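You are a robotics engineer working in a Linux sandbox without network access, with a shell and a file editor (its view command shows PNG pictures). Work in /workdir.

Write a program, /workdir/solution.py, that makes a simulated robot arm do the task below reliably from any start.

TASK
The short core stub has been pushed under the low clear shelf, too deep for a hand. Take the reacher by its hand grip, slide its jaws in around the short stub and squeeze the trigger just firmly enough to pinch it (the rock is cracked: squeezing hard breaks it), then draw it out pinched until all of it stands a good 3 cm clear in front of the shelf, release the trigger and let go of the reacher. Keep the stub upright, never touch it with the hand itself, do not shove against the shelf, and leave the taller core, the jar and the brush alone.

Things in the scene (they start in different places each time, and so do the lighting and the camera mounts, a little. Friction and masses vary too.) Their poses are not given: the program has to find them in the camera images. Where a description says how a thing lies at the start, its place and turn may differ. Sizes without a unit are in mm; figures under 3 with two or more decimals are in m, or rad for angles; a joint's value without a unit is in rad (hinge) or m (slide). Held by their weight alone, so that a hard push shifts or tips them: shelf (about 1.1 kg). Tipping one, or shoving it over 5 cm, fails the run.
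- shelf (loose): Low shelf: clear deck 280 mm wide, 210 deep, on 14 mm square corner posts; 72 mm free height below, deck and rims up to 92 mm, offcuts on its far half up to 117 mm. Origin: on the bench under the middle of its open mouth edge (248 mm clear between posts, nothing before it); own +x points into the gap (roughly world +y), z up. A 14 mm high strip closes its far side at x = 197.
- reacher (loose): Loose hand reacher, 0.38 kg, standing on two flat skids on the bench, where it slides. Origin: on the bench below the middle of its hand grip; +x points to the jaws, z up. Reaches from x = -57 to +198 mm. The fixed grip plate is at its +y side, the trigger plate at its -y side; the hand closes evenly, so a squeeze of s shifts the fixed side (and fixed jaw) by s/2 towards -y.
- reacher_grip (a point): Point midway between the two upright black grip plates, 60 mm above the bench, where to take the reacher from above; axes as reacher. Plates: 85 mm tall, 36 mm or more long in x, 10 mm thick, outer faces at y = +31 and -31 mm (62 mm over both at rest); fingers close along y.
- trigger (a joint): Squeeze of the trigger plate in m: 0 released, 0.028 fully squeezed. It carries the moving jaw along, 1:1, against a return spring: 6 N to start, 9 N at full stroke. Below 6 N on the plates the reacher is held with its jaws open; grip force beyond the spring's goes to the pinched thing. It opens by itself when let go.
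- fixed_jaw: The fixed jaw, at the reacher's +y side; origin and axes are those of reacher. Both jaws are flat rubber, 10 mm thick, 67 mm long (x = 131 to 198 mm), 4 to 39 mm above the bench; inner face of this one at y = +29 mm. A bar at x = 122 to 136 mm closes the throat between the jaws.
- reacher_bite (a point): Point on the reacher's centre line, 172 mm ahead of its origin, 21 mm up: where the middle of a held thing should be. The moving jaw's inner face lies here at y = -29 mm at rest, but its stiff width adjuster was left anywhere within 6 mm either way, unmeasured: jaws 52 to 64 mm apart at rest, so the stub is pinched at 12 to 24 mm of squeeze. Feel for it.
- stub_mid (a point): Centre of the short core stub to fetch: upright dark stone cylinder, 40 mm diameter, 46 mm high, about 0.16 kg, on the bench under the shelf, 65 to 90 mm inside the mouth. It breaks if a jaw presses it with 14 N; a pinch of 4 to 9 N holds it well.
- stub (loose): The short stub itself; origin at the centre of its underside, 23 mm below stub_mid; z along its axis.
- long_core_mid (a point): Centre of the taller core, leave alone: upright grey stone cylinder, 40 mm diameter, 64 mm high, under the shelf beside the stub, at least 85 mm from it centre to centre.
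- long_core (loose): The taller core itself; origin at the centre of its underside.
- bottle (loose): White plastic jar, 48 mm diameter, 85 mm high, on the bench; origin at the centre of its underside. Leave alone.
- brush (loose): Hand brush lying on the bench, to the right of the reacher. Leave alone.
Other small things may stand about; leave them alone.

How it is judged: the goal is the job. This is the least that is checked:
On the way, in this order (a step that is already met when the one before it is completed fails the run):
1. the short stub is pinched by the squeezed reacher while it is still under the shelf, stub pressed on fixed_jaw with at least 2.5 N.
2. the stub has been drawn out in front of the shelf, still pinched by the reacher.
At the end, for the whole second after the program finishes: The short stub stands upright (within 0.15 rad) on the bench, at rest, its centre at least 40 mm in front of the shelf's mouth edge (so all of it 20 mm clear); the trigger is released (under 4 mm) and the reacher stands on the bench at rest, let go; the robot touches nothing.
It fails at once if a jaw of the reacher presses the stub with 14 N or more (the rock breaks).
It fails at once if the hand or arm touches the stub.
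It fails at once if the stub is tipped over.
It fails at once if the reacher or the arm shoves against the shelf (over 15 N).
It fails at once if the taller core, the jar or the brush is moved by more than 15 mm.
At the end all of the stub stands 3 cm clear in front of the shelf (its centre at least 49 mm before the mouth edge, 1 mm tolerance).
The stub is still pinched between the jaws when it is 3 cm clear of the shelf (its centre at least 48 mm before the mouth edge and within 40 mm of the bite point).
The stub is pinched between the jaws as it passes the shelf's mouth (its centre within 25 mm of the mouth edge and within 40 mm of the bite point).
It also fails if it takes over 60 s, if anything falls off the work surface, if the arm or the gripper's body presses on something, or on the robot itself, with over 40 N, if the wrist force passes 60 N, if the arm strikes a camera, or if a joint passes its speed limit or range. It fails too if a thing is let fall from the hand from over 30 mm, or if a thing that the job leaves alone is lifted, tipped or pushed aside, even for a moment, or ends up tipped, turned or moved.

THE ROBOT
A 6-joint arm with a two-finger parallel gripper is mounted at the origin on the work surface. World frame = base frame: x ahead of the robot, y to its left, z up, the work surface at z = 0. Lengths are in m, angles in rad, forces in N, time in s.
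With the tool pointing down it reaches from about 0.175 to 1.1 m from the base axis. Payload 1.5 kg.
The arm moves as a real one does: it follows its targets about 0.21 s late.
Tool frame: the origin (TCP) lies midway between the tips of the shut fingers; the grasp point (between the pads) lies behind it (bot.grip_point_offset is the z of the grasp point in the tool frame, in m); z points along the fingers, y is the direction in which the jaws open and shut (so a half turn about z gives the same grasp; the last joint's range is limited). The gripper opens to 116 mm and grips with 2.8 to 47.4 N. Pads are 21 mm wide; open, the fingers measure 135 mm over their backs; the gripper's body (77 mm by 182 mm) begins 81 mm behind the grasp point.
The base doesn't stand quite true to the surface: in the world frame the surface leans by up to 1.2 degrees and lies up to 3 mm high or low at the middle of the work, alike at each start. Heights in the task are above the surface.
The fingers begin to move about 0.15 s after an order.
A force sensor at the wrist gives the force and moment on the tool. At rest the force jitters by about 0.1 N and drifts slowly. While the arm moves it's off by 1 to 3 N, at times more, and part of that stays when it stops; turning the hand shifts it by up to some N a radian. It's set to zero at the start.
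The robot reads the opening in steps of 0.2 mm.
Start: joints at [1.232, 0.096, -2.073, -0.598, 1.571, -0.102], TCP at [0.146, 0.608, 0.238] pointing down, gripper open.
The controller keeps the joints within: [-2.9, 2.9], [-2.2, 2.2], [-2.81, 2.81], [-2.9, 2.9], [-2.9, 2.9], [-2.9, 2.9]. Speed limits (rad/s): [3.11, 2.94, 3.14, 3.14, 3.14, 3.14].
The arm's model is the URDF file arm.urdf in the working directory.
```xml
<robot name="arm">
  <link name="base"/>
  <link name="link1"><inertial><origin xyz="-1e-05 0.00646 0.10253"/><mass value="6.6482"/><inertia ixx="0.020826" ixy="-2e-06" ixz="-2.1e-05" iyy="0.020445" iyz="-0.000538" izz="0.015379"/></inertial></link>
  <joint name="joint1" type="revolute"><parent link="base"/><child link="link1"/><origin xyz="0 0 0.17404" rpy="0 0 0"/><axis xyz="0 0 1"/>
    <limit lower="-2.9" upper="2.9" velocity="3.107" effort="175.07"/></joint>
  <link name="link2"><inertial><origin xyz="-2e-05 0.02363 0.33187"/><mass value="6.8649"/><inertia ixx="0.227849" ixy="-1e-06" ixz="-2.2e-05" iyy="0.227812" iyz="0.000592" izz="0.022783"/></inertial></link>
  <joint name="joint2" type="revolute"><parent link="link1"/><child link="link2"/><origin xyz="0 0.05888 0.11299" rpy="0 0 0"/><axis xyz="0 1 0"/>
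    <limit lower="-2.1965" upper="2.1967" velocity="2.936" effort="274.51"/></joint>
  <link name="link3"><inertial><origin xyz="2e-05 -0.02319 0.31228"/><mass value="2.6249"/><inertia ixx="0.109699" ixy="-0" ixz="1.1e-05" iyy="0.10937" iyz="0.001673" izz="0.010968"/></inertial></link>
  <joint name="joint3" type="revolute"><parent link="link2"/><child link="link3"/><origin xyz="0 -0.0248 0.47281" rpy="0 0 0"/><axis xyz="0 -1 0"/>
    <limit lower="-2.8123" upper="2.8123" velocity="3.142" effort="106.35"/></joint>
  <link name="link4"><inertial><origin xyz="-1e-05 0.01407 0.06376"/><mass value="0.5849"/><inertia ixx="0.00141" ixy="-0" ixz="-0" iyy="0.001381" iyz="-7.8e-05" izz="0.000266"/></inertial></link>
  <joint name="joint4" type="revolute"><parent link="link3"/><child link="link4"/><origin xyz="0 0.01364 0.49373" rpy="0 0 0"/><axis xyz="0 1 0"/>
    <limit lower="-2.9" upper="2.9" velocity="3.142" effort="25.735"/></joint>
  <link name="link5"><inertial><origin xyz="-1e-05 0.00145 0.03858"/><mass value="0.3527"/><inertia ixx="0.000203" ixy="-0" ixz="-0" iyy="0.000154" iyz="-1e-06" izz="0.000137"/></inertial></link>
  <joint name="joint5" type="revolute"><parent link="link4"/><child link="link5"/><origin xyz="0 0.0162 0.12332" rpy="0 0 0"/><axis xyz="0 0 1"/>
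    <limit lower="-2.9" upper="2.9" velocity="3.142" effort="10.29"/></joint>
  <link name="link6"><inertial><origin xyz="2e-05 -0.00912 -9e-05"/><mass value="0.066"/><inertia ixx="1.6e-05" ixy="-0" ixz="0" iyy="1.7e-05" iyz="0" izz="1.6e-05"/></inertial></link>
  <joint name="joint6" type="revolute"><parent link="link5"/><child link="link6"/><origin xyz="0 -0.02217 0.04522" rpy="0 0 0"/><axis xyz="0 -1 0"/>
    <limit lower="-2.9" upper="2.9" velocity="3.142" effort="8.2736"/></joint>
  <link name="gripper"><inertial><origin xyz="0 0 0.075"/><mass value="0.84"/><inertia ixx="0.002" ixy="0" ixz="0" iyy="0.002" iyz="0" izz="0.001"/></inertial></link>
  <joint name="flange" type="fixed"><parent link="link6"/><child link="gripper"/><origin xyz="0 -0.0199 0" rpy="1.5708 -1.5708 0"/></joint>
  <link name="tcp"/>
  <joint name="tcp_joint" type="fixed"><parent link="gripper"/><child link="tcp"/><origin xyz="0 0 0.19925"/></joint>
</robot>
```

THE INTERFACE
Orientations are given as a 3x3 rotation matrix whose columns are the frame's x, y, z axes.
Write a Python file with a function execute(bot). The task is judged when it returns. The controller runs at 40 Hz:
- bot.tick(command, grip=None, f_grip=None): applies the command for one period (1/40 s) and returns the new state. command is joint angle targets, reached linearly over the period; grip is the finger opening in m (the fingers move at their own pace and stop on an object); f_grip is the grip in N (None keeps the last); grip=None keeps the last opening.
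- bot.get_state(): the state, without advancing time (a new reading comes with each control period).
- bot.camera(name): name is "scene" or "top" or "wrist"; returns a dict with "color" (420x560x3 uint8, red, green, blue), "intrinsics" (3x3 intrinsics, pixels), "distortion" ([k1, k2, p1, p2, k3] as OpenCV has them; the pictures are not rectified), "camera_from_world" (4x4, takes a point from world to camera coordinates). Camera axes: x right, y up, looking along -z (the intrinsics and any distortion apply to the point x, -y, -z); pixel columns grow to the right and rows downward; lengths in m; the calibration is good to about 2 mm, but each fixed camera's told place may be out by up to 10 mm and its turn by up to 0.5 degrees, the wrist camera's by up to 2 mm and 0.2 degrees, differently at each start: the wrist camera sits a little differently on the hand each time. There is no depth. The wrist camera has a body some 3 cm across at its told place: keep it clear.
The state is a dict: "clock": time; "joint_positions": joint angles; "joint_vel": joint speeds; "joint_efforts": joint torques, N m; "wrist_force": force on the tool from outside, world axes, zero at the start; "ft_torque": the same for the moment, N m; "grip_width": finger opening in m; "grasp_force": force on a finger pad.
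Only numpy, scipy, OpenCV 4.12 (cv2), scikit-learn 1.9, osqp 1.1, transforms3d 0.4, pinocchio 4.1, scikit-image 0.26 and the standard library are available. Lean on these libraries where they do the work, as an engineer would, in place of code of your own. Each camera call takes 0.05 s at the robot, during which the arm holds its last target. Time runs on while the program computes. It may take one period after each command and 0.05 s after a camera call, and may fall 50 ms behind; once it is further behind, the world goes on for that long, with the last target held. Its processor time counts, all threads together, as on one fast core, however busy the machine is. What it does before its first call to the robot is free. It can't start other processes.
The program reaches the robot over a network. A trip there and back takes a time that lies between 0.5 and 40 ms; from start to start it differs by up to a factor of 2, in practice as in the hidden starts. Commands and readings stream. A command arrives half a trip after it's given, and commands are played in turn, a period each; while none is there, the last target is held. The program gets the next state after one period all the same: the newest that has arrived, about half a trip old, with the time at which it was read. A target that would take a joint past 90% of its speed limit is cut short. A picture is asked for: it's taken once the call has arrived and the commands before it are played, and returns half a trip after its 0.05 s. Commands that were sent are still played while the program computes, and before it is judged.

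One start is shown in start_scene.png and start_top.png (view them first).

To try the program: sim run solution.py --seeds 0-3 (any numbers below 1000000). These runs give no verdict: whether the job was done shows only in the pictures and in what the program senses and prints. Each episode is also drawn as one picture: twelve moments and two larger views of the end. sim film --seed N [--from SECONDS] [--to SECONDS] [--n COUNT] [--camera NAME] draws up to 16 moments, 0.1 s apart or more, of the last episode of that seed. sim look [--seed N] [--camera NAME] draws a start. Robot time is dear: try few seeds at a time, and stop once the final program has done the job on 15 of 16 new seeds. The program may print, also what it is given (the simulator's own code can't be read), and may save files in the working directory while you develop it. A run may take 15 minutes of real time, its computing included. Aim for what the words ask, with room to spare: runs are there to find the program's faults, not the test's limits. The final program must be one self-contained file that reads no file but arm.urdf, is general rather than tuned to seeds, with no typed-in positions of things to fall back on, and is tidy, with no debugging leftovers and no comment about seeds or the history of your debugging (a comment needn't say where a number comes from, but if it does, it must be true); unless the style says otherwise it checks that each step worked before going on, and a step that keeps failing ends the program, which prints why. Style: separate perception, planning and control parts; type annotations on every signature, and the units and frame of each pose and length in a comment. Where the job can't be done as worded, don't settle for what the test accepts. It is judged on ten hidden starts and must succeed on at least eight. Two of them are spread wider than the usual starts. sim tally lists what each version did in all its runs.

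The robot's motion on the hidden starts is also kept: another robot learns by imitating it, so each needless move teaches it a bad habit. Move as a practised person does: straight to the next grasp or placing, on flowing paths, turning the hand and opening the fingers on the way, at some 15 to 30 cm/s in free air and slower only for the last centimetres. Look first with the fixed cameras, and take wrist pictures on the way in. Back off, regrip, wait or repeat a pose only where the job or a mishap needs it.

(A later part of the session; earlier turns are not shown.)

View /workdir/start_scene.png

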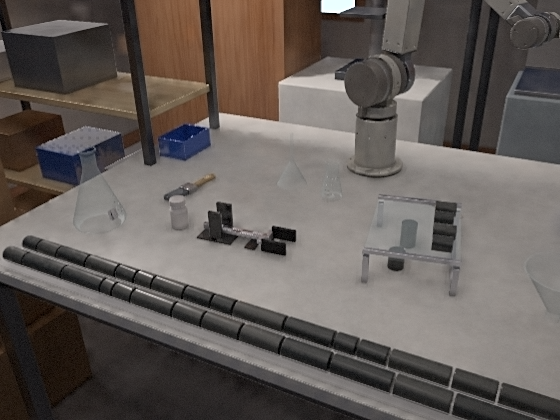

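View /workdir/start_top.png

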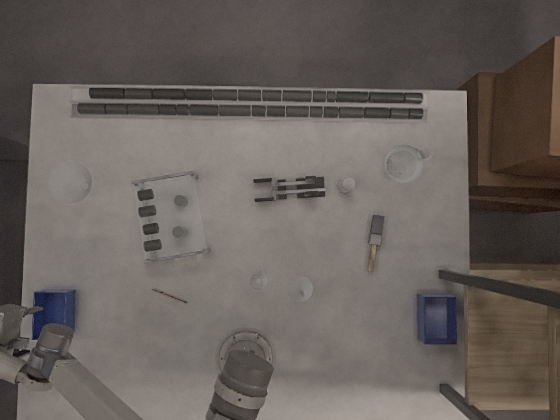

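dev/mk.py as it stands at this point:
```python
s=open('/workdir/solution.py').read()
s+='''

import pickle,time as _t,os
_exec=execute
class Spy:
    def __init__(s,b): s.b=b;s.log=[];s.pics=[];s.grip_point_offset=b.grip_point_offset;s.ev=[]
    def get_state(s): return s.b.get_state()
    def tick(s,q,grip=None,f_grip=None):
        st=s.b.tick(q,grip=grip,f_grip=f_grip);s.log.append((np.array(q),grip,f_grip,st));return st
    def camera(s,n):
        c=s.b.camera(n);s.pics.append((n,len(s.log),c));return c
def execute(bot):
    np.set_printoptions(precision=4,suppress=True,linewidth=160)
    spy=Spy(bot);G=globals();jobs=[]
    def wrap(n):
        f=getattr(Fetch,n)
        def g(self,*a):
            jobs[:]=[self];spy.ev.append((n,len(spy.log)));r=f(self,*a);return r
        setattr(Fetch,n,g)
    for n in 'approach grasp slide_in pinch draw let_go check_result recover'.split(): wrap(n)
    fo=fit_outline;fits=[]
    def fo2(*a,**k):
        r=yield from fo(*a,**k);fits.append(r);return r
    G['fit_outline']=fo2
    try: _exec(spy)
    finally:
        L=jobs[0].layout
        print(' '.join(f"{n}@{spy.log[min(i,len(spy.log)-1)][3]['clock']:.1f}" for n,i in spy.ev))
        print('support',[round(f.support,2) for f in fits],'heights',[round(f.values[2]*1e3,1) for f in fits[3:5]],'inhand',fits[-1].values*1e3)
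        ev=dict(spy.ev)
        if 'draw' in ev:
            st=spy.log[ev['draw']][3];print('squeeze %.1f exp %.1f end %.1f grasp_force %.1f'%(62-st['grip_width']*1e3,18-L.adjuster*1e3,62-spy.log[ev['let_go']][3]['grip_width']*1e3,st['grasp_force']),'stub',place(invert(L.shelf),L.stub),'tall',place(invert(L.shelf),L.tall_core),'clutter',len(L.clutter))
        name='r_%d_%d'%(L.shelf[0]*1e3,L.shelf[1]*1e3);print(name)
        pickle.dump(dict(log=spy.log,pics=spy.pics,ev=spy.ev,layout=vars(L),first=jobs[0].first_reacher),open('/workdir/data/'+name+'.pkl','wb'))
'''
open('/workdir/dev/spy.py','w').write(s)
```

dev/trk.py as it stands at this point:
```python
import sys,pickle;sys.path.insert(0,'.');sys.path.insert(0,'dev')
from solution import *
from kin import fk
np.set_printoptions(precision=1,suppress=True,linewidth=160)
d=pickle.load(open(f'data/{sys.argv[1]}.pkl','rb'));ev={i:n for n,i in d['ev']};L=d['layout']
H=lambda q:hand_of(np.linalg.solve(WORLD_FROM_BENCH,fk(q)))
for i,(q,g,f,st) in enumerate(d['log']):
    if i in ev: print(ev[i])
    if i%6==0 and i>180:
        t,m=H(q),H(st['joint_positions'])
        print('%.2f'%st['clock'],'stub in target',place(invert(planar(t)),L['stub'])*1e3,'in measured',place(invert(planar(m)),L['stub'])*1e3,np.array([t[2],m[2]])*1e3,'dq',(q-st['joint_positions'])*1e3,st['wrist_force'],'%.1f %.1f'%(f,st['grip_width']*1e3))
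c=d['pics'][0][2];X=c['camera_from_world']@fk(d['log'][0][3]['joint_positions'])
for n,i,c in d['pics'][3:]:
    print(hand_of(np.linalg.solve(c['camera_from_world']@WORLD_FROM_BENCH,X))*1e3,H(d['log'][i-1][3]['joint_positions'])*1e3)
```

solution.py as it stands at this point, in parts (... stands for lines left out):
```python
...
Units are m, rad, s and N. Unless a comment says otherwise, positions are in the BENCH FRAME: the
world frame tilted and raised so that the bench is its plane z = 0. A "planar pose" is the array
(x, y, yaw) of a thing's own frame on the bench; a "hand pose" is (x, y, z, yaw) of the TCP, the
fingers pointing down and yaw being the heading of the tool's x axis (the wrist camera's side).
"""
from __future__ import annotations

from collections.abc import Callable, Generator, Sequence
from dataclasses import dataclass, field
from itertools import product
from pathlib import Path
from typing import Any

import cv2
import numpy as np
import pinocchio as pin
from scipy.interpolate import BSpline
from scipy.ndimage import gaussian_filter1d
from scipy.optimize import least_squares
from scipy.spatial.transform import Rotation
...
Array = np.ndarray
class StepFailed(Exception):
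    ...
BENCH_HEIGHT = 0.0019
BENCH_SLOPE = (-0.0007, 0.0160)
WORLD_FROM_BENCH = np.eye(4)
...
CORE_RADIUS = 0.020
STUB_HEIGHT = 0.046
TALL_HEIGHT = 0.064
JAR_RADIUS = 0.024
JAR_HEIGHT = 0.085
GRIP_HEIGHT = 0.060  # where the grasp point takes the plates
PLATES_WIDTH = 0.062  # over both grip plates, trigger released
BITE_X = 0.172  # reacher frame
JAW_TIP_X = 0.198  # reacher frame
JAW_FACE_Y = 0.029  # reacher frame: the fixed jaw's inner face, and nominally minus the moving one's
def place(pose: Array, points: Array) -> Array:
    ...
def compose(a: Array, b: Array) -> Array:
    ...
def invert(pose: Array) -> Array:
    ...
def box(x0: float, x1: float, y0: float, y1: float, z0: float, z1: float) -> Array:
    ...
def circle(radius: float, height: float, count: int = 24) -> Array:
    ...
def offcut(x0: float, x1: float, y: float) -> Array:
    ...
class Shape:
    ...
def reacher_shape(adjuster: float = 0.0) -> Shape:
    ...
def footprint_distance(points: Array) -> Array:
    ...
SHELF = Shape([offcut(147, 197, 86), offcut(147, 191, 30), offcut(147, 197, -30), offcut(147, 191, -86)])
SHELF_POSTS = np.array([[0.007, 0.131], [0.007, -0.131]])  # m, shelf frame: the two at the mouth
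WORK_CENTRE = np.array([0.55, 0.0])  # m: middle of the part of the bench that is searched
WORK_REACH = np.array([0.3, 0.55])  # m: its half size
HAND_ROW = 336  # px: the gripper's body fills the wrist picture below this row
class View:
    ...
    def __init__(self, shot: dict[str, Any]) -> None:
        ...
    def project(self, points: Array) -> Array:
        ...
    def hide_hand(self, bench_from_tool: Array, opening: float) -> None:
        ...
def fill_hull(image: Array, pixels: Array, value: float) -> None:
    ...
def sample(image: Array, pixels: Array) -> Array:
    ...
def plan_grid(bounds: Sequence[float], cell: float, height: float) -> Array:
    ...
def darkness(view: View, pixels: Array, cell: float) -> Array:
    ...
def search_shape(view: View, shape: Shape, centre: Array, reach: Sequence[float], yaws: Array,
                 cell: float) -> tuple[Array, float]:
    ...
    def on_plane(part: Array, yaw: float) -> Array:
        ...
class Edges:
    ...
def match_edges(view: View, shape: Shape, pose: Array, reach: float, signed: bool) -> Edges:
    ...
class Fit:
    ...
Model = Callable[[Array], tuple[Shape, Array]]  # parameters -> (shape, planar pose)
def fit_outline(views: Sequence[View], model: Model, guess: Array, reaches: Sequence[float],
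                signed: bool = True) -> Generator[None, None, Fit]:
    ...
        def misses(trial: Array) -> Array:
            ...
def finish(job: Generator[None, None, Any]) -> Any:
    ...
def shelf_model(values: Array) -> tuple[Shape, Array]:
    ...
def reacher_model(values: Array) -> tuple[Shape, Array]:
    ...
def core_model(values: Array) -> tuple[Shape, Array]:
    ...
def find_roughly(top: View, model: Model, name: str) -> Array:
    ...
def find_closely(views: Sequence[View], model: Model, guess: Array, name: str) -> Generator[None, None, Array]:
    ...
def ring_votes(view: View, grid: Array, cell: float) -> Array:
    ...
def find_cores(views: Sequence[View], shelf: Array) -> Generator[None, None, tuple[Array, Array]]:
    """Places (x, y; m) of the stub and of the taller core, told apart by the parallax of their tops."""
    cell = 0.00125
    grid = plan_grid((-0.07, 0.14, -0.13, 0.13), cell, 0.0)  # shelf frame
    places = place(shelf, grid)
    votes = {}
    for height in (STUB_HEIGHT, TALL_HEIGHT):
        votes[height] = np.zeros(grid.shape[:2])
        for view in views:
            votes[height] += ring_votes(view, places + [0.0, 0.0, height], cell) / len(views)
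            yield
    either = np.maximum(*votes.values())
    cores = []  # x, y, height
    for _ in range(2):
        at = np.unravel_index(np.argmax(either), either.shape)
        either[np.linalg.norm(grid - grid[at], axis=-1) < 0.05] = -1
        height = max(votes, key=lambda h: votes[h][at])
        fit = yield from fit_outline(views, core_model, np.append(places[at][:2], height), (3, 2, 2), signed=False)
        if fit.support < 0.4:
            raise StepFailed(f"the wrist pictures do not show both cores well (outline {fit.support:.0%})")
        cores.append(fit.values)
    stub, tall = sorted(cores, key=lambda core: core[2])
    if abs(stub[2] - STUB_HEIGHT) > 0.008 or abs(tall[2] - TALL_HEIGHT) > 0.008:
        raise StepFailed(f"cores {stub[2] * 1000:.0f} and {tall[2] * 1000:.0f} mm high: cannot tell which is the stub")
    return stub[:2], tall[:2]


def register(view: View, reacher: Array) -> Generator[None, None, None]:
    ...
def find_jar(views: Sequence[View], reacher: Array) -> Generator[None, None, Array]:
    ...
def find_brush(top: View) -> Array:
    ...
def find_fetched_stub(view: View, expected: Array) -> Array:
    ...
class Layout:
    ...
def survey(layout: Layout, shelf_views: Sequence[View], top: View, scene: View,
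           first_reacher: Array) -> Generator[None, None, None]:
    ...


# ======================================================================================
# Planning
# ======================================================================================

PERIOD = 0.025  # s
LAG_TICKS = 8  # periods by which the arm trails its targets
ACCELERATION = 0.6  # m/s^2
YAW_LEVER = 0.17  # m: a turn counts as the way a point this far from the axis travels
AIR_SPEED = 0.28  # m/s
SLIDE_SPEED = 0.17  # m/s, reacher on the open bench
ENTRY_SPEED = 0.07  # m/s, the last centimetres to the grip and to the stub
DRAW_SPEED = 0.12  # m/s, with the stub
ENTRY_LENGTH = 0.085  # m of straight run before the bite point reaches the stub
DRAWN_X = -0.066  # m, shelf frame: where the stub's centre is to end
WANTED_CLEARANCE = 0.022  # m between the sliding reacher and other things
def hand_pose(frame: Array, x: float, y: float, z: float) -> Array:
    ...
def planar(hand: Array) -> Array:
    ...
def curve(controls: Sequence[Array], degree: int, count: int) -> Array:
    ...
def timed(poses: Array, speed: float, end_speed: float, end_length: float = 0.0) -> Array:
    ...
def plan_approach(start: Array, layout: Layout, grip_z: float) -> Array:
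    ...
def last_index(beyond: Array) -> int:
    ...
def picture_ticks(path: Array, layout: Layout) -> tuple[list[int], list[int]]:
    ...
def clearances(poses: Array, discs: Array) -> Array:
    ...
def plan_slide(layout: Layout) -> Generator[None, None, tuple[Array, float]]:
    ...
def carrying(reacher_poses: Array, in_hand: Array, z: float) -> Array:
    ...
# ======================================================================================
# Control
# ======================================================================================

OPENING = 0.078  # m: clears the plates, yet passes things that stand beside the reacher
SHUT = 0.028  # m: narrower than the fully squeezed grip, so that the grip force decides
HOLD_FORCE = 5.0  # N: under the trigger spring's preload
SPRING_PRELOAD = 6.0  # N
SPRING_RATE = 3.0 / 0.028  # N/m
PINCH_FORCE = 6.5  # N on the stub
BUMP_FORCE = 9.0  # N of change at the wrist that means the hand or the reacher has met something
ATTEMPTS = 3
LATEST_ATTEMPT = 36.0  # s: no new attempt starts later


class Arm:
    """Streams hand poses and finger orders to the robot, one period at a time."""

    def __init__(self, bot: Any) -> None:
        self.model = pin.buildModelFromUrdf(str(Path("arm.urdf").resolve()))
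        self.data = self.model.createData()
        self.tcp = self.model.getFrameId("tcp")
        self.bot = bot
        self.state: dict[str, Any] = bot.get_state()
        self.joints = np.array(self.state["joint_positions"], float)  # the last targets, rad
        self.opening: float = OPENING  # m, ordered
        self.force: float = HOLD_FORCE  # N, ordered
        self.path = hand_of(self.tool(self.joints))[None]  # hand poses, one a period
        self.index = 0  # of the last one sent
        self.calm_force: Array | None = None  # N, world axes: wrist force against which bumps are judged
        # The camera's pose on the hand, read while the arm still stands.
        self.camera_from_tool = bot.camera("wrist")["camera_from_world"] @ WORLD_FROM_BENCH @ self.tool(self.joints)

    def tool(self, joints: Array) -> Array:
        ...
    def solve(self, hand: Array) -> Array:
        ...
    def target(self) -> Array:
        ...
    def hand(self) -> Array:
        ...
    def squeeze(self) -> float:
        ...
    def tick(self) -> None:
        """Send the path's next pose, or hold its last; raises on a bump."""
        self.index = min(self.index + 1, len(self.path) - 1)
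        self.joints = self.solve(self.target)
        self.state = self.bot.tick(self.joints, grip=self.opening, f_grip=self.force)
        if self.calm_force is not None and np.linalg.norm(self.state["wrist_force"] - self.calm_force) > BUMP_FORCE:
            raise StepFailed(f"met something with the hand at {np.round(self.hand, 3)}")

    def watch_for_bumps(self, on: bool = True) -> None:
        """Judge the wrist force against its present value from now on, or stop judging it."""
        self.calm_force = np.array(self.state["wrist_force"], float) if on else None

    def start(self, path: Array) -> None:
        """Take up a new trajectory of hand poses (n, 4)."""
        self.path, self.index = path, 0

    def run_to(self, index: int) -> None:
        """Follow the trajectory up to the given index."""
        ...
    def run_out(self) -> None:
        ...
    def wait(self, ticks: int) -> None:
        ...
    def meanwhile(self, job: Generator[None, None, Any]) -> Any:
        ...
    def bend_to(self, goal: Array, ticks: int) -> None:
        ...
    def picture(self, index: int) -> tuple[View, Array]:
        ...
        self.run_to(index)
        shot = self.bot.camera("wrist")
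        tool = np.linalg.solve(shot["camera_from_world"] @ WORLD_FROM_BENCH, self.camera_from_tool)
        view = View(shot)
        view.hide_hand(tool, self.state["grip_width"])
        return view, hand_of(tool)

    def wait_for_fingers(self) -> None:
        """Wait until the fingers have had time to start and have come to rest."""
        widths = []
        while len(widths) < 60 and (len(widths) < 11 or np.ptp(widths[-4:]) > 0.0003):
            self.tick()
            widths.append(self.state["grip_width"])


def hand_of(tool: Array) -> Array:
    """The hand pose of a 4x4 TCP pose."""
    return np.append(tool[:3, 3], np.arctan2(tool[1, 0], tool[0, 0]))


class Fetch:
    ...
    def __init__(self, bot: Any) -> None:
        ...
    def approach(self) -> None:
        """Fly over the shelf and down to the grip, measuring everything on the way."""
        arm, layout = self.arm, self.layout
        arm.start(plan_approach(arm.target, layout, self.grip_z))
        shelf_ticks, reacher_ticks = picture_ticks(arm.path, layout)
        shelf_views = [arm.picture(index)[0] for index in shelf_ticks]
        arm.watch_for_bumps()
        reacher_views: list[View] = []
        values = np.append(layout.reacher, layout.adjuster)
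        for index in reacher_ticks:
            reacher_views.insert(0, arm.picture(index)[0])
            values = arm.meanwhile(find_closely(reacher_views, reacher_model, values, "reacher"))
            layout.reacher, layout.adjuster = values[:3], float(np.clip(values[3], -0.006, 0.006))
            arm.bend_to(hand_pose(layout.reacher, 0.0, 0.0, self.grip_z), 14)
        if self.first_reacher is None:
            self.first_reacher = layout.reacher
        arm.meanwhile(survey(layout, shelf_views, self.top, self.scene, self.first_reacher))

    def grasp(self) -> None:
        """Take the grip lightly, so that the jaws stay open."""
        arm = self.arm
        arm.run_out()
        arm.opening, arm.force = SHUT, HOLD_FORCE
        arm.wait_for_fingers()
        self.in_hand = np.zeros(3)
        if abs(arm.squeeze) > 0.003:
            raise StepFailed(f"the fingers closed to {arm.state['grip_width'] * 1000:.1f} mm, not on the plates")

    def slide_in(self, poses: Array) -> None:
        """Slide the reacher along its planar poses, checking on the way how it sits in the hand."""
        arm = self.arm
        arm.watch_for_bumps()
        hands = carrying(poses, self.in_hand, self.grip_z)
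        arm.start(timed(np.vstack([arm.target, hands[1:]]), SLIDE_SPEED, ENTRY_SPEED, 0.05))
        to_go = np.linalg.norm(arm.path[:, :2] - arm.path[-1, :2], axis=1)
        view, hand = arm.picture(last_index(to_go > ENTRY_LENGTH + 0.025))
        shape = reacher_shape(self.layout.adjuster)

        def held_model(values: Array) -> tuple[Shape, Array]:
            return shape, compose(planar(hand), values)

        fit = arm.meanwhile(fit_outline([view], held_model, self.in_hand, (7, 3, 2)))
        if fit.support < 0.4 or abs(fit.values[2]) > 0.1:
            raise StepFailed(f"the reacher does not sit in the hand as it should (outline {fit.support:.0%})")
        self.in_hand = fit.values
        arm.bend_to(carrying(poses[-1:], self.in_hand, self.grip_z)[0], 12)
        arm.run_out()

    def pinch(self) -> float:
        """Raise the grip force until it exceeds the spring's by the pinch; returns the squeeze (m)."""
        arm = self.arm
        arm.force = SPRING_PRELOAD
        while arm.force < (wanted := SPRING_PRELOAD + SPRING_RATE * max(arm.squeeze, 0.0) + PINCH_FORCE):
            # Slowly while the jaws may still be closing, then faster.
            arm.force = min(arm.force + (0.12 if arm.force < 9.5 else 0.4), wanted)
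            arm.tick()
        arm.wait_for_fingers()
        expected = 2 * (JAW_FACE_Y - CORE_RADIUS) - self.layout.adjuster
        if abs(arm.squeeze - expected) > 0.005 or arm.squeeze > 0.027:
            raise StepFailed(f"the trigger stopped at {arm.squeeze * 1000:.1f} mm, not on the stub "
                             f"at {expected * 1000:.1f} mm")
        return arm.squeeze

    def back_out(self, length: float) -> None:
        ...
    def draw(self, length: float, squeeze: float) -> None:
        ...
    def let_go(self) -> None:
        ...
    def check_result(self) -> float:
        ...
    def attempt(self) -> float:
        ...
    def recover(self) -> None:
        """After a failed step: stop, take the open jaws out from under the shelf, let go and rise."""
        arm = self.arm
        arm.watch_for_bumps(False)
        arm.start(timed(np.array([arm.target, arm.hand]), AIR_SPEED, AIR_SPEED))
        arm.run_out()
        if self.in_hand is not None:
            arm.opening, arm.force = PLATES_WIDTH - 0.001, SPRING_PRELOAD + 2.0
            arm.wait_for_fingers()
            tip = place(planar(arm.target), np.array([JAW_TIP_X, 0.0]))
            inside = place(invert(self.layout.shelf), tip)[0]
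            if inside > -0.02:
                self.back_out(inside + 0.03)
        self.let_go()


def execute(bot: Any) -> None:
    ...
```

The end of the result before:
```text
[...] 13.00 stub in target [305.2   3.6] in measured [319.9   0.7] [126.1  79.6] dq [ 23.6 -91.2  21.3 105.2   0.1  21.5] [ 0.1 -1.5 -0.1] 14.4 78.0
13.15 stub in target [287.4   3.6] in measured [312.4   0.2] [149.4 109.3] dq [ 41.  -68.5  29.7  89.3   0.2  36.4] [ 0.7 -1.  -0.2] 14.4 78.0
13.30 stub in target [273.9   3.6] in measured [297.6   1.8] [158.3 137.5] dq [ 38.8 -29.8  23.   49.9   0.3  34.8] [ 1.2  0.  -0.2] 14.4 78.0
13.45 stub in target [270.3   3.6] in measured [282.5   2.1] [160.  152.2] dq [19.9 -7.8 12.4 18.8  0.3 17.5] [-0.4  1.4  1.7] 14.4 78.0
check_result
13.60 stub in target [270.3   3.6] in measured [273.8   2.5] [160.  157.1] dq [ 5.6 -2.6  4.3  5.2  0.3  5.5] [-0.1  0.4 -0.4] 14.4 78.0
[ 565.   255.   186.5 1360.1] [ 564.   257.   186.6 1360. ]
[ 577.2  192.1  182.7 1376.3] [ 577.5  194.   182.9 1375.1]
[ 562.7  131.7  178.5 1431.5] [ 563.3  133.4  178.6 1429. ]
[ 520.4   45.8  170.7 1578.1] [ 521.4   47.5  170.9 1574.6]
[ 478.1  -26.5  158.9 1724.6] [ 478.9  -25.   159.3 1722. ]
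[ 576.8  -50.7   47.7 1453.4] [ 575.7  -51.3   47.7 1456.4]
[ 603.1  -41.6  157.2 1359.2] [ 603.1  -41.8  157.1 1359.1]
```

```bash
cd /workdir; python3 - <<'E'
s=open('solution.py').read()
def rep(a,b):
    global s
    assert s.count(a)==1,a
    s=s.replace(a,b)
rep('''    return stub[:2], tall[:2]
''','''
    def stub_model(values: Array) -> tuple[Shape, Array]:
        return core_model(np.append(values, STUB_HEIGHT))

    fit = yield from fit_outline(views, stub_model, stub[:2], (2,), signed=False)
    return fit.values, tall[:2]
''')
rep("if abs(stub[2] - STUB_HEIGHT) > 0.008 or abs(tall[2] - TALL_HEIGHT) > 0.008:","if tall[2] - stub[2] < 0.008 or abs(stub[2] - STUB_HEIGHT) > 0.011:")
rep("from collections.abc","from collections import deque\nfrom collections.abc")
rep('''BUMP_FORCE = 9.0  # N of change at the wrist that means the hand or the reacher has met something
''','''BUMP_FORCE = np.array([9.0, 9.0, 18.0])  # N of change at the wrist, along x, y and z, that mean a collision
TRIM_RATE = 2.2  # 1/s: how fast a pose error is trimmed out
LIFT_RATE = 0.0005  # m/s for each N with which the hand presses the reacher down
TRIM_LOW = np.array([-0.010, -0.010, -0.001, -0.02])  # m, m, m, rad
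TRIM_HIGH = np.array([0.010, 0.010, 0.005, 0.02])
''')
rep('''        self.calm_force: Array | None = None  # N, world axes: wrist force against which bumps are judged
''','''        self.sent: deque[tuple[float, Array]] = deque([(self.state["clock"], self.target)], maxlen=24)
        self.trim = np.zeros(4)  # added to each hand pose sent
        self.loaded = False  # whether the hand holds the reacher
        self.wrist_force = np.zeros(3)  # N, world axes, smoothed
        self.calm_force = np.zeros(3)  # N, world axes: what the sensor reads with nothing touched
        self.guarded = False  # whether a bump fails the step
''')
a=s.index("        self.joints = self.solve(self.target)");b=s.index("    def start(self, path")
s=s[:a]+'''        self.joints = self.solve(self.target + self.trim)
        self.sent.append((self.state["clock"], self.target))
        self.state = self.bot.tick(self.joints, grip=self.opening, f_grip=self.force)
        self.wrist_force += 0.3 * (self.state["wrist_force"] - self.wrist_force)
        self.update_trim()
        if self.guarded and np.linalg.norm((self.wrist_force - self.calm_force) / BUMP_FORCE) > 1:
            raise StepFailed(f"met something with the hand at {np.round(self.hand, 3)}")

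    def update_trim(self) -> None:
        """Under load the joints give by some mm: trim that out, and keep the hand's weight off the skids."""
        if not self.loaded:
            self.trim *= 0.88
            return
        clocks, poses = zip(*self.sent)
        moments = self.state["clock"] - LAG + np.linspace(-0.1, 0.1, 5)
        due = np.array([np.interp(moments, clocks, column).mean() for column in np.transpose(poses)])
        rate = TRIM_RATE * (due - self.hand)
        rate[2] = LIFT_RATE * (self.wrist_force[2] - self.calm_force[2])
        self.trim = np.clip(self.trim + PERIOD * rate, TRIM_LOW, TRIM_HIGH)

    def tare(self) -> None:
        """Take the present wrist force as that of a free hand, and guard against bumps from now on."""
        self.calm_force, self.guarded = self.wrist_force.copy(), True

'''+s[b:]
rep("LAG_TICKS = 8  # periods by which the arm trails its targets","LAG = 0.21  # s by which the arm trails its targets\nLAG_TICKS = round(LAG / PERIOD)")
a=s.index("    def wait_for_fingers");b=s.index("def hand_of")
s=s[:a]+'''    def wait_for_width(self, reached: Callable[[float], bool]) -> bool:
        """Wait up to a second for the finger opening (m) to meet a condition; tells whether it did."""
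        for _ in range(40):
            if reached(self.state["grip_width"]):
                return True
            self.tick()
        return False


'''+s[b:]
rep("""shelf_ticks]
        arm.watch_for_bumps()""","""shelf_ticks]
        arm.tare()""")
a=s.index("        arm.opening, arm.force = SHUT, HOLD_FORCE");b=s.index("    def slide_in")
s=s[:a]+'''        arm.opening, arm.force = SHUT, HOLD_FORCE
        arm.wait(LAG_TICKS)
        arm.tare()
        closed = arm.wait_for_width(lambda width: width < PLATES_WIDTH + 0.002)
        arm.loaded = True
        arm.trim[2] = 0.001
        arm.wait(3)
        if not closed or abs(arm.squeeze) > 0.003 or arm.state["grasp_force"] < HOLD_FORCE / 2:
            raise StepFailed(f"the fingers closed to {arm.state['grip_width'] * 1000:.1f} mm, not on the plates")
        self.in_hand = np.zeros(3)

'''+s[b:]
rep("        arm.watch_for_bumps()\n        hands","        hands")
rep("SLIDE_SPEED, ENTRY_SPEED, 0.05))","SLIDE_SPEED, ENTRY_SPEED, 0.07))")
rep("to_go > ENTRY_LENGTH + 0.025","to_go > ENTRY_LENGTH + 0.005")
rep("self.grip_z)[0], 12)","self.grip_z)[0], 10)")
a=s.index('        """Raise the grip force until');b=s.index("        expected = 2 *")
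s=s[:a]+'''        """Close the jaws softly until they meet the stub, then firm up the pinch; returns the squeeze (m)."""
        arm = self.arm
        arm.opening = PLATES_WIDTH
        while arm.opening > SHUT and arm.state["grip_width"] < arm.opening + FEEL_GAP:
            arm.opening -= FEEL_SPEED * PERIOD
            arm.force = spring_force(PLATES_WIDTH - arm.opening) + FEEL_FORCE
            arm.tick()
        arm.opening = SHUT
        for pinch in np.linspace(FEEL_FORCE, PINCH_FORCE, 6)[1:]:
            arm.force = spring_force(arm.squeeze) + pinch
            arm.tick()
        arm.wait(3)
'''+s[b:]
rep('''SPRING_PRELOAD = 6.0  # N
SPRING_RATE = 3.0 / 0.028  # N/m
''','''FEEL_FORCE = 3.0  # N beyond the spring's while the jaws close
FEEL_SPEED = 0.035  # m/s
FEEL_GAP = 0.012  # m: fingers this far behind their order have met something
''')
rep('''class Arm:''','''def spring_force(squeeze: float) -> float:
    """Force (N) of the trigger's return spring at a squeeze (m)."""
    return float(np.interp(squeeze, (0.0, 0.028), (6.0, 9.0)))


class Arm:''')
rep('''        arm.wait_for_fingers()
        if arm.state["grip_width"] < OPENING - 0.005:
            raise StepFailed("the fingers do not open")
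''','''        if not arm.wait_for_width(lambda width: width > PLATES_WIDTH + 0.003):
            raise StepFailed("the fingers do not open")
        arm.loaded = False
''')
rep("arm.watch_for_bumps(False)","arm.guarded = False")
rep('''PLATES_WIDTH - 0.001, SPRING_PRELOAD + 2.0
            arm.wait_for_fingers()''','''PLATES_WIDTH - 0.001, spring_force(0.0) + FEEL_FORCE
            arm.wait_for_width(lambda width: width > PLATES_WIDTH - 0.002)''')
open('solution.py','w').write(s)

s=open('dev/mk.py').read()
rep("r=f(self,*a);return r","""r=f(self,*a)
            if n=='slide_in' and PEEK:
                self.arm.wait(6);v,h=self.arm.picture(0);spy.peek=(v,h)
            return r""")
rep("import pickle,","PEEK=%s\nimport pickle,"%"@@")
rep("open('/workdir/dev/spy.py','w').write(s)","import sys\nopen('/workdir/dev/spy.py','w').write(s.replace('@@',str(len(sys.argv)>1)))")
rep("        name='r_","""        if hasattr(spy,'peek'):
            v,h=spy.peek;sh=reacher_shape(L.adjuster);f=finish(fo([v],lambda x:(sh,compose(planar(h),x)),np.zeros(3),(7,3,2)))
            print('peek inhand',f.values*1e3,'stub off jaw centre',place(invert(compose(planar(h),f.values)),L.stub)*1e3-[172,L.adjuster*500])
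        if 'let_go' in ev:
            F=np.array([l[3]['wrist_force'] for l in spy.log[ev['slide_in']:ev['let_go']]])-jobs[0].arm.calm_force;F=gaussian_filter1d(F,2,axis=0)
            print('F horiz max %.1f  z %.1f..%.1f mean %.1f'%(np.hypot(F[:,0],F[:,1]).max(),F[:,2].min(),F[:,2].max(),F[:,2].mean()))
        name='r_""")
open('dev/mk.py','w').write(s)
E
python3 dev/mk.py peek; sim run dev/spy.py --seeds 0-2;  python3 dev/trk.py r_598_154
```

```text
seed 0: ran (14.79 s)
  peaks (forces smoothed over 0.04 s; joint_speed as a share of its limit): {'wrist_N': 6.41, 'joint_speed': 0.26}
  printed:
    Done: the stub stands 50 mm clear of the shelf.
    approach@0.2 grasp@5.1 slide_in@5.9 pinch@9.0 draw@10.1 let_go@11.9 check_result@13.4
    support [0.91, 0.84, 0.59, 0.74, 0.84, 0.5, 0.62] heights [np.float64(41.6), np.float64(61.8)] inhand [-0.0594  0.5756 -4.1228]
    squeeze 18.2 exp 17.5 end 18.2 grasp_force 14.5 stub [ 0.0821 -0.0441] tall [0.0869 0.0536] clutter 11
    peek inhand [-0.2351  0.2234 -2.0196] stub off jaw centre [-0.4267 -0.1438]
    F horiz max 4.3  z -3.6..5.3 mean -0.1
    r_598_154
seed 1: ran (16.64 s)
  peaks (forces smoothed over 0.04 s; joint_speed as a share of its limit): {'wrist_N': 9.65, 'joint_speed': 0.23}
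  printed:
    Done: the stub stands 47 mm clear of the shelf.
    approach@0.2 grasp@5.7 slide_in@6.4 pinch@10.8 draw@11.9 let_go@13.7 check_result@15.2
    support [0.87, 0.87, 0.53, 0.78, 0.83, 0.59, 0.53] heights [np.float64(42.2), np.float64(61.0)] inhand [-1.2709  2.47   -5.2999]
    squeeze 20.0 exp 18.9 end 20.0 grasp_force 14.6 stub [ 0.0826 -0.0548] tall [0.0742 0.0476] clutter 11
    peek inhand [-0.6444  2.4989 -6.0118] stub off jaw centre [-0.853  -1.0928]
    F horiz max 4.4  z -2.9..8.3 mean -0.2
    r_579_209
seed 2: ran (15.31 s)
  peaks (forces smoothed over 0.04 s; joint_speed as a share of its limit): {'wrist_N': 14.98, 'joint_speed': 0.24}
  printed:
    Done: the stub stands 49 mm clear of the shelf.
    approach@0.2 grasp@5.2 slide_in@6.0 pinch@9.6 draw@10.7 let_go@12.4 check_result@13.9
    support [0.81, 0.79, 0.46, 0.74, 0.77, 0.52, 0.67] heights [np.float64(60.2), np.float64(41.0)] inhand [ 0.7727  0.2662 -4.6525]
    squeeze 16.7 exp 15.4 end 16.7 grasp_force 14.3 stub [ 0.077  -0.0476] tall [0.0812 0.0516] clutter 11
    peek inhand [ 0.8039  0.1477 -3.5898] stub off jaw centre [-0.6128  0.4262]
    F horiz max 4.0  z -4.3..13.2 mean -0.1
    r_453_201
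seed 0 drawn, picture: /workdir/pics/film_18_0.png
seed 1 drawn, picture: /workdir/pics/film_18_1.png
seed 2 drawn, picture: /workdir/pics/film_18_2.png
3 run
approach
grasp
5.14 stub in target [ 278.7 -272.7] in measured [ 278.  -271.7] [62.  79.1] dq [ -1.8  53.8  -0.8 -50.2  -1.   -3.2] [-4.  -0.8 -1.8] 5.0 78.0
5.29 stub in target [ 279.2 -272.7] in measured [ 278.5 -272.2] [52.1 66.9] dq [ -0.9  47.7  -0.7 -46.5  -1.   -1.3] [-1.9 -0.7 -0.3] 5.0 78.0
5.44 stub in target [ 279.2 -272.7] in measured [ 278.7 -272.6] [48.6 56.2] dq [ -0.4  25.2  -0.3 -25.6  -0.9  -0.3] [-2.6 -0.1  0.3] 5.0 78.0
5.59 stub in target [ 279.2 -272.7] in measured [ 278.7 -273.1] [48.5 50. ] dq [-0.1  5.9  0.1 -7.7 -0.3 -0.1] [-2.9  0.3  0.2] 5.0 78.0
5.74 stub in target [ 279.2 -272.7] in measured [ 279.  -272.7] [48.5 49. ] dq [-0.1  1.9  0.1 -1.8 -0.2  0. ] [-2.2 -0.2  0.3] 5.0 73.6
5.89 stub in target [ 279.2 -272.7] in measured [ 279.2 -272.5] [49.5 49.1] dq [-0.2 -2.   0.1  3.1 -0.1 -0. ] [-4.2  0.7  3.5] 5.0 61.9
slide_in
6.04 stub in target [ 279.5 -271.6] in measured [ 279.2 -272.5] [49.7 49.1] dq [ 0.9 -2.   1.   4.2 -0.1  2.8] [-4.   0.7  3.5] 5.0 61.9
6.19 stub in target [ 283.4 -257.4] in measured [ 279.5 -272.2] [49.9 49.1] dq [14.   5.8 14.8  9.9  0.  37. ] [-3.4 -0.2  2.4] 5.0 61.9
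6.34 stub in target [ 289.8 -223.3] in measured [ 285.4 -263.3] [50.2 49. ] dq [40.5 24.6 45.6 20.6  1.6 89.7] [-6.  -1.8  6.4] 5.0 62.1
6.49 stub in target [ 293.5 -182.4] in measured [ 291.4 -236.9] [50.5 49.1] dq [ 52.4  34.9  62.7  25.5   1.6 120.3] [-5.3 -0.7  0.5] 5.0 61.9
6.64 stub in target [ 293.2 -141.2] in measured [ 295.9 -199.9] [50.6 49.2] dq [ 53.2  38.   68.7  27.8   1.8 129.3] [-2.6 -0.9  0.9] 5.0 61.9
6.79 stub in target [ 289.  -100.8] in measured [ 297.2 -159.7] [50.6 49.2] dq [ 50.8  38.7  70.8  29.1   1.9 130.6] [-2.9 -1.1  0. ] 5.0 61.9
6.94 stub in target [281.2 -62.9] in measured [ 294.7 -119.1] [50.7 49.2] dq [ 47.2  37.8  70.3  29.5   2.  127. ] [-2.4  0.   1.2] 5.0 61.9
7.09 stub in target [271.1 -31.1] in measured [288.5 -80.3] [50.7 49.2] dq [ 41.7  34.3  65.1  27.9   2.1 114.7] [-2.5  0.3  1.2] 5.0 61.9
7.24 stub in target [260.1  -6.2] in measured [279.4 -46.3] [50.8 49.2] dq [35.9 29.  56.5 24.8  2.1 97.6] [-1.3  0.5 -1.1] 5.0 61.9
7.39 stub in target [247.7   6.9] in measured [268.8 -18.8] [50.8 49.2] dq [33.8 20.1 41.  18.2  2.2 73. ] [-1.5  0.3  1.5] 5.0 61.9
7.60 stub in target [235.6   6.9] in measured [251.9   1.9] [50.8 49.3] dq [25.2  5.2 14.2  6.5  2.3 29.5] [-0.4  0.  -1.9] 5.0 61.9
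7.75 stub in target [225.3   5.5] in measured [240.7   5. ] [50.7 49.9] dq [24.3  3.1  8.   2.7  1.4 21.8] [-1.  -0.1 -2. ] 5.0 61.9
7.90 stub in target [215.8   3.7] in measured [229.9   5. ] [50.5 50.3] dq [22.7  2.7  5.6  1.5  0.7 17.6] [-0.3  0.6 -1.7] 5.0 61.9
8.05 stub in target [206.6   2.3] in measured [219.6   3.9] [50.3 50.4] dq [21.1  2.   3.6  0.9  0.4 18.5] [-0.5  0.3 -3. ] 5.0 61.9
8.20 stub in target [197.2   1.2] in measured [210.    2.6] [50.1 50.3] dq [20.8  2.3  3.9  1.1  0.2 19.5] [-1.1  0.1 -2. ] 5.0 61.9
8.35 stub in target [187.4   0.5] in measured [200.7   1.6] [49.9 50.2] dq [21.3  3.1  5.2  1.8  0.1 20.6] [-1.1 -1.3 -1.5] 5.0 61.9
8.50 stub in target [177.4   0.1] in measured [191.    0.9] [49.8 50.1] dq [21.8  3.9  6.6  2.5  0.  21.5] [-0.4 -0.3 -1.8] 5.0 61.9
8.65 stub in target [171.   -0.1] in measured [181.1   0.4] [49.6 50. ] dq [16.1  3.3  5.3  2.  -0.  16.2] [-0.5 -1.9 -2.4] 5.0 61.9
8.80 stub in target [170.7  -0.1] in measured [173.6   0. ] [49.5 49.8] dq [ 4.6  1.2  1.2  0.4 -0.1  5.8] [ 0.  -0.  -1.7] 5.0 61.9
pinch
9.01 stub in target [170.9  -0.1] in measured [171.1  -0.1] [49.4 49.5] dq [ 0.4  0.4  0.  -0.2 -0.4  1.1] [-2.5  0.1 -0.2] 9.1 59.9
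9.16 stub in target [171.2  -0. ] in measured [171.   0.] [49.3 49.5] dq [-0.2  0.3 -0.2 -0.6 -0.6 -0.6] [ 0.3 -0.1 -1. ] 9.7 44.9
9.31 stub in target [171.6   0. ] in measured [171.  -0.] [49.2 49.3] dq [-0.7  0.3 -0.2 -0.8 -0.6 -1.3] [ 0.1 -0.3 -1.2] 10.2 55.7
9.46 stub in target [171.9   0.1] in measured [171.   -0.1] [49.1 49.2] dq [-1.3  0.3 -0.2 -1.  -0.7 -1.9] [-1.3  0.1  0.3] 10.8 52.2
9.61 stub in target [172.2   0.1] in measured [171.   -0.1] [49.1 49.2] dq [-1.8  0.3 -0.2 -1.  -0.7 -2.6] [-1.4  0.1  1.3] 11.3 47.1
9.76 stub in target [172.5   0.2] in measured [171.   -0.2] [49.2 49.2] dq [-2.3  0.1 -0.2 -0.8 -0.6 -2.1] [-0.8 -0.2  1.8] 11.9 44.0
9.91 stub in target [172.8   0.4] in measured [171.   -0.4] [49.2 49.2] dq [-2.8 -0.1 -0.3 -0.6 -0.6 -1.3] [ 0.1 -0.5  0.8] 12.3 44.0
10.06 stub in target [173.2   0.5] in measured [171.   -0.5] [49.3 49.2] dq [-3.4 -0.2 -0.3 -0.4 -0.6 -0.5] [ 0.  -0.6  1.4] 14.5 43.8
draw
10.21 stub in target [174.8   0.8] in measured [171.2  -0.5] [49.4 49.2] dq [-5.6 -0.8 -1.2 -0.7 -0.7 -1.6] [-0.3  1.6  1.1] 14.5 43.8
10.36 stub in target [185.9   0.9] in measured [173.2   0.2] [49.5 49.2] dq [-19.8  -4.5  -7.9  -3.5  -0.8 -16.1] [-0.5  1.6  0.4] 14.5 43.8
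10.51 stub in target [203.7   0.7] in measured [181.6   2.6] [49.5 49.2] dq [-34.4 -10.1 -18.4  -8.2  -0.8 -31.6] [ 0.4  1.1 -0.3] 14.5 43.8
10.66 stub in target [221.8  -0.4] in measured [197.1   3.7] [49.6 49.2] dq [-38.7 -12.8 -21.1  -6.2  -1.  -38.4] [1.7 1.8 5.7] 14.5 43.8
10.81 stub in target [240.   -1.2] in measured [215.6   1.1] [50.  49.2] dq [-39.5  -9.8 -15.4  -5.3  -0.2 -40.8] [-0.3  0.8  3.1] 14.5 43.8
10.96 stub in target [258.   -1.2] in measured [233.8  -1. ] [50.2 49.2] dq [-39.8  -6.3  -9.6  -4.4   0.1 -41.4] [1.4 1.9 0.3] 14.5 43.8
11.11 stub in target [276.   -0.7] in measured [251.8  -1.6] [50.2 49.3] dq [-40.2  -3.7  -5.7  -3.7   0.2 -41.6] [ 0.1  0.4 -1.2] 14.5 43.8
11.26 stub in target [294.   -0.2] in measured [269.6  -1.4] [50.1 49.4] dq [-40.5  -2.1  -3.6  -3.2   0.2 -41.5] [-0.6  0.5 -1.2] 14.5 43.8
11.41 stub in target [311.5   0.2] in measured [287.5  -0.8] [50.  49.5] dq [-39.9  -1.   -2.3  -2.6   0.3 -40.4] [ 0.5 -0.2 -3.6] 14.5 43.8
11.56 stub in target [321.3   0.4] in measured [305.   -0.1] [49.8 49.6] dq [-27.2   0.1  -0.9  -2.    0.3 -27.9] [-0.9  0.4 -2.4] 14.5 43.8
11.71 stub in target [322.1   0.3] in measured [317.3   0.7] [49.5 49.7] dq [ -8.2   0.6  -0.2  -1.3   0.4 -10.1] [-0.4 -0.  -2.4] 14.5 43.8
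let_go
11.86 stub in target [321.8   0.1] in measured [321.2   0.6] [49.3 49.8] dq [-1.3  0.9 -0.2 -1.1  0.4 -2.5] [-0.3  0.5 -2.9] 14.5 43.8
12.01 stub in target [321.4   0. ] in measured [321.5   0.3] [49.1 49.9] dq [-0.1  1.3 -0.4 -1.   0.5  0.2] [ 0.2  0.4 -3. ] 14.5 44.2
12.16 stub in target [320.9  -0. ] in measured [321.5   0.4] [48.9 50. ] dq [ 0.7  1.5 -0.9 -0.8  0.5  1.5] [ 0.1  0.4 -2.4] 14.5 60.1
12.31 stub in target [320.5  -0. ] in measured [321.5   0.8] [49.  50.3] dq [ 1.4  1.1 -1.1  1.   0.5  2.5] [-0.2  0.3  0.1] 14.5 76.2
12.46 stub in target [320.2   0. ] in measured [321.5   0.6] [56.  50.2] dq [  1.8 -14.7  -0.3  17.2   0.5   3. ] [-0.5  0.6  0.2] 14.5 78.0
12.61 stub in target [318.7   0.1] in measured [321.4   0.5] [76.1 53.1] dq [  3.7 -52.1   3.3  57.1   0.5   3.1] [-0.5  1.1 -0.4] 14.5 78.0
12.76 stub in target [312.    0.1] in measured [321.   -0.6] [108.7  67.9] dq [ 13.9 -85.   12.5  93.9   0.5  11. ] [-0.9  0.1 -0.1] 14.5 78.0
12.91 stub in target [296.2   0.1] in measured [316.9  -3. ] [139.9  93.2] dq [ 33.5 -85.9  27.2 104.7   0.7  28. ] [-0.5 -0.4 -1.3] 14.5 78.0
13.06 stub in target [279.3   0.1] in measured [304.9  -2.1] [155.2 124.3] dq [ 41.6 -49.7  26.8  71.5   0.8  35.7] [-0.3  0.2  1.1] 14.5 78.0
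13.21 stub in target [270.9   0.1] in measured [289.   -1.4] [159.7 146. ] dq [ 29.5 -17.4  17.9  34.2   0.8  25. ] [ 0.1 -0.4  0.8] 14.5 78.0
13.36 stub in target [270.1   0.1] in measured [276.6  -1.1] [160.  155.3] dq [10.4 -4.6  7.4 11.1  0.8  9. ] [0.5 0.2 0. ] 14.5 78.0
check_result
[ 565.   255.   186.5 1360.1] [ 564.   257.   186.6 1360. ]
[ 577.2  192.1  182.7 1376.3] [ 577.5  194.   182.9 1375.1]
[ 562.7  131.7  178.5 1431.5] [ 563.3  133.4  178.6 1429. ]
[ 520.4   45.8  170.7 1578.1] [ 521.4   47.5  170.9 1574.6]
[ 478.1  -26.5  158.9 1724.6] [ 478.9  -25.   159.3 1722. ]
[ 605.8  -28.7   49.2 1388.3] [ 605.2  -29.3   49.2 1389.7]
[ 625.5   58.2   49.7 1381.7] [ 625.5   58.1   49.7 1381.7]
[ 605.2  -41.7  157.1 1380.6] [ 605.1  -41.9  157.  1380.5]
```

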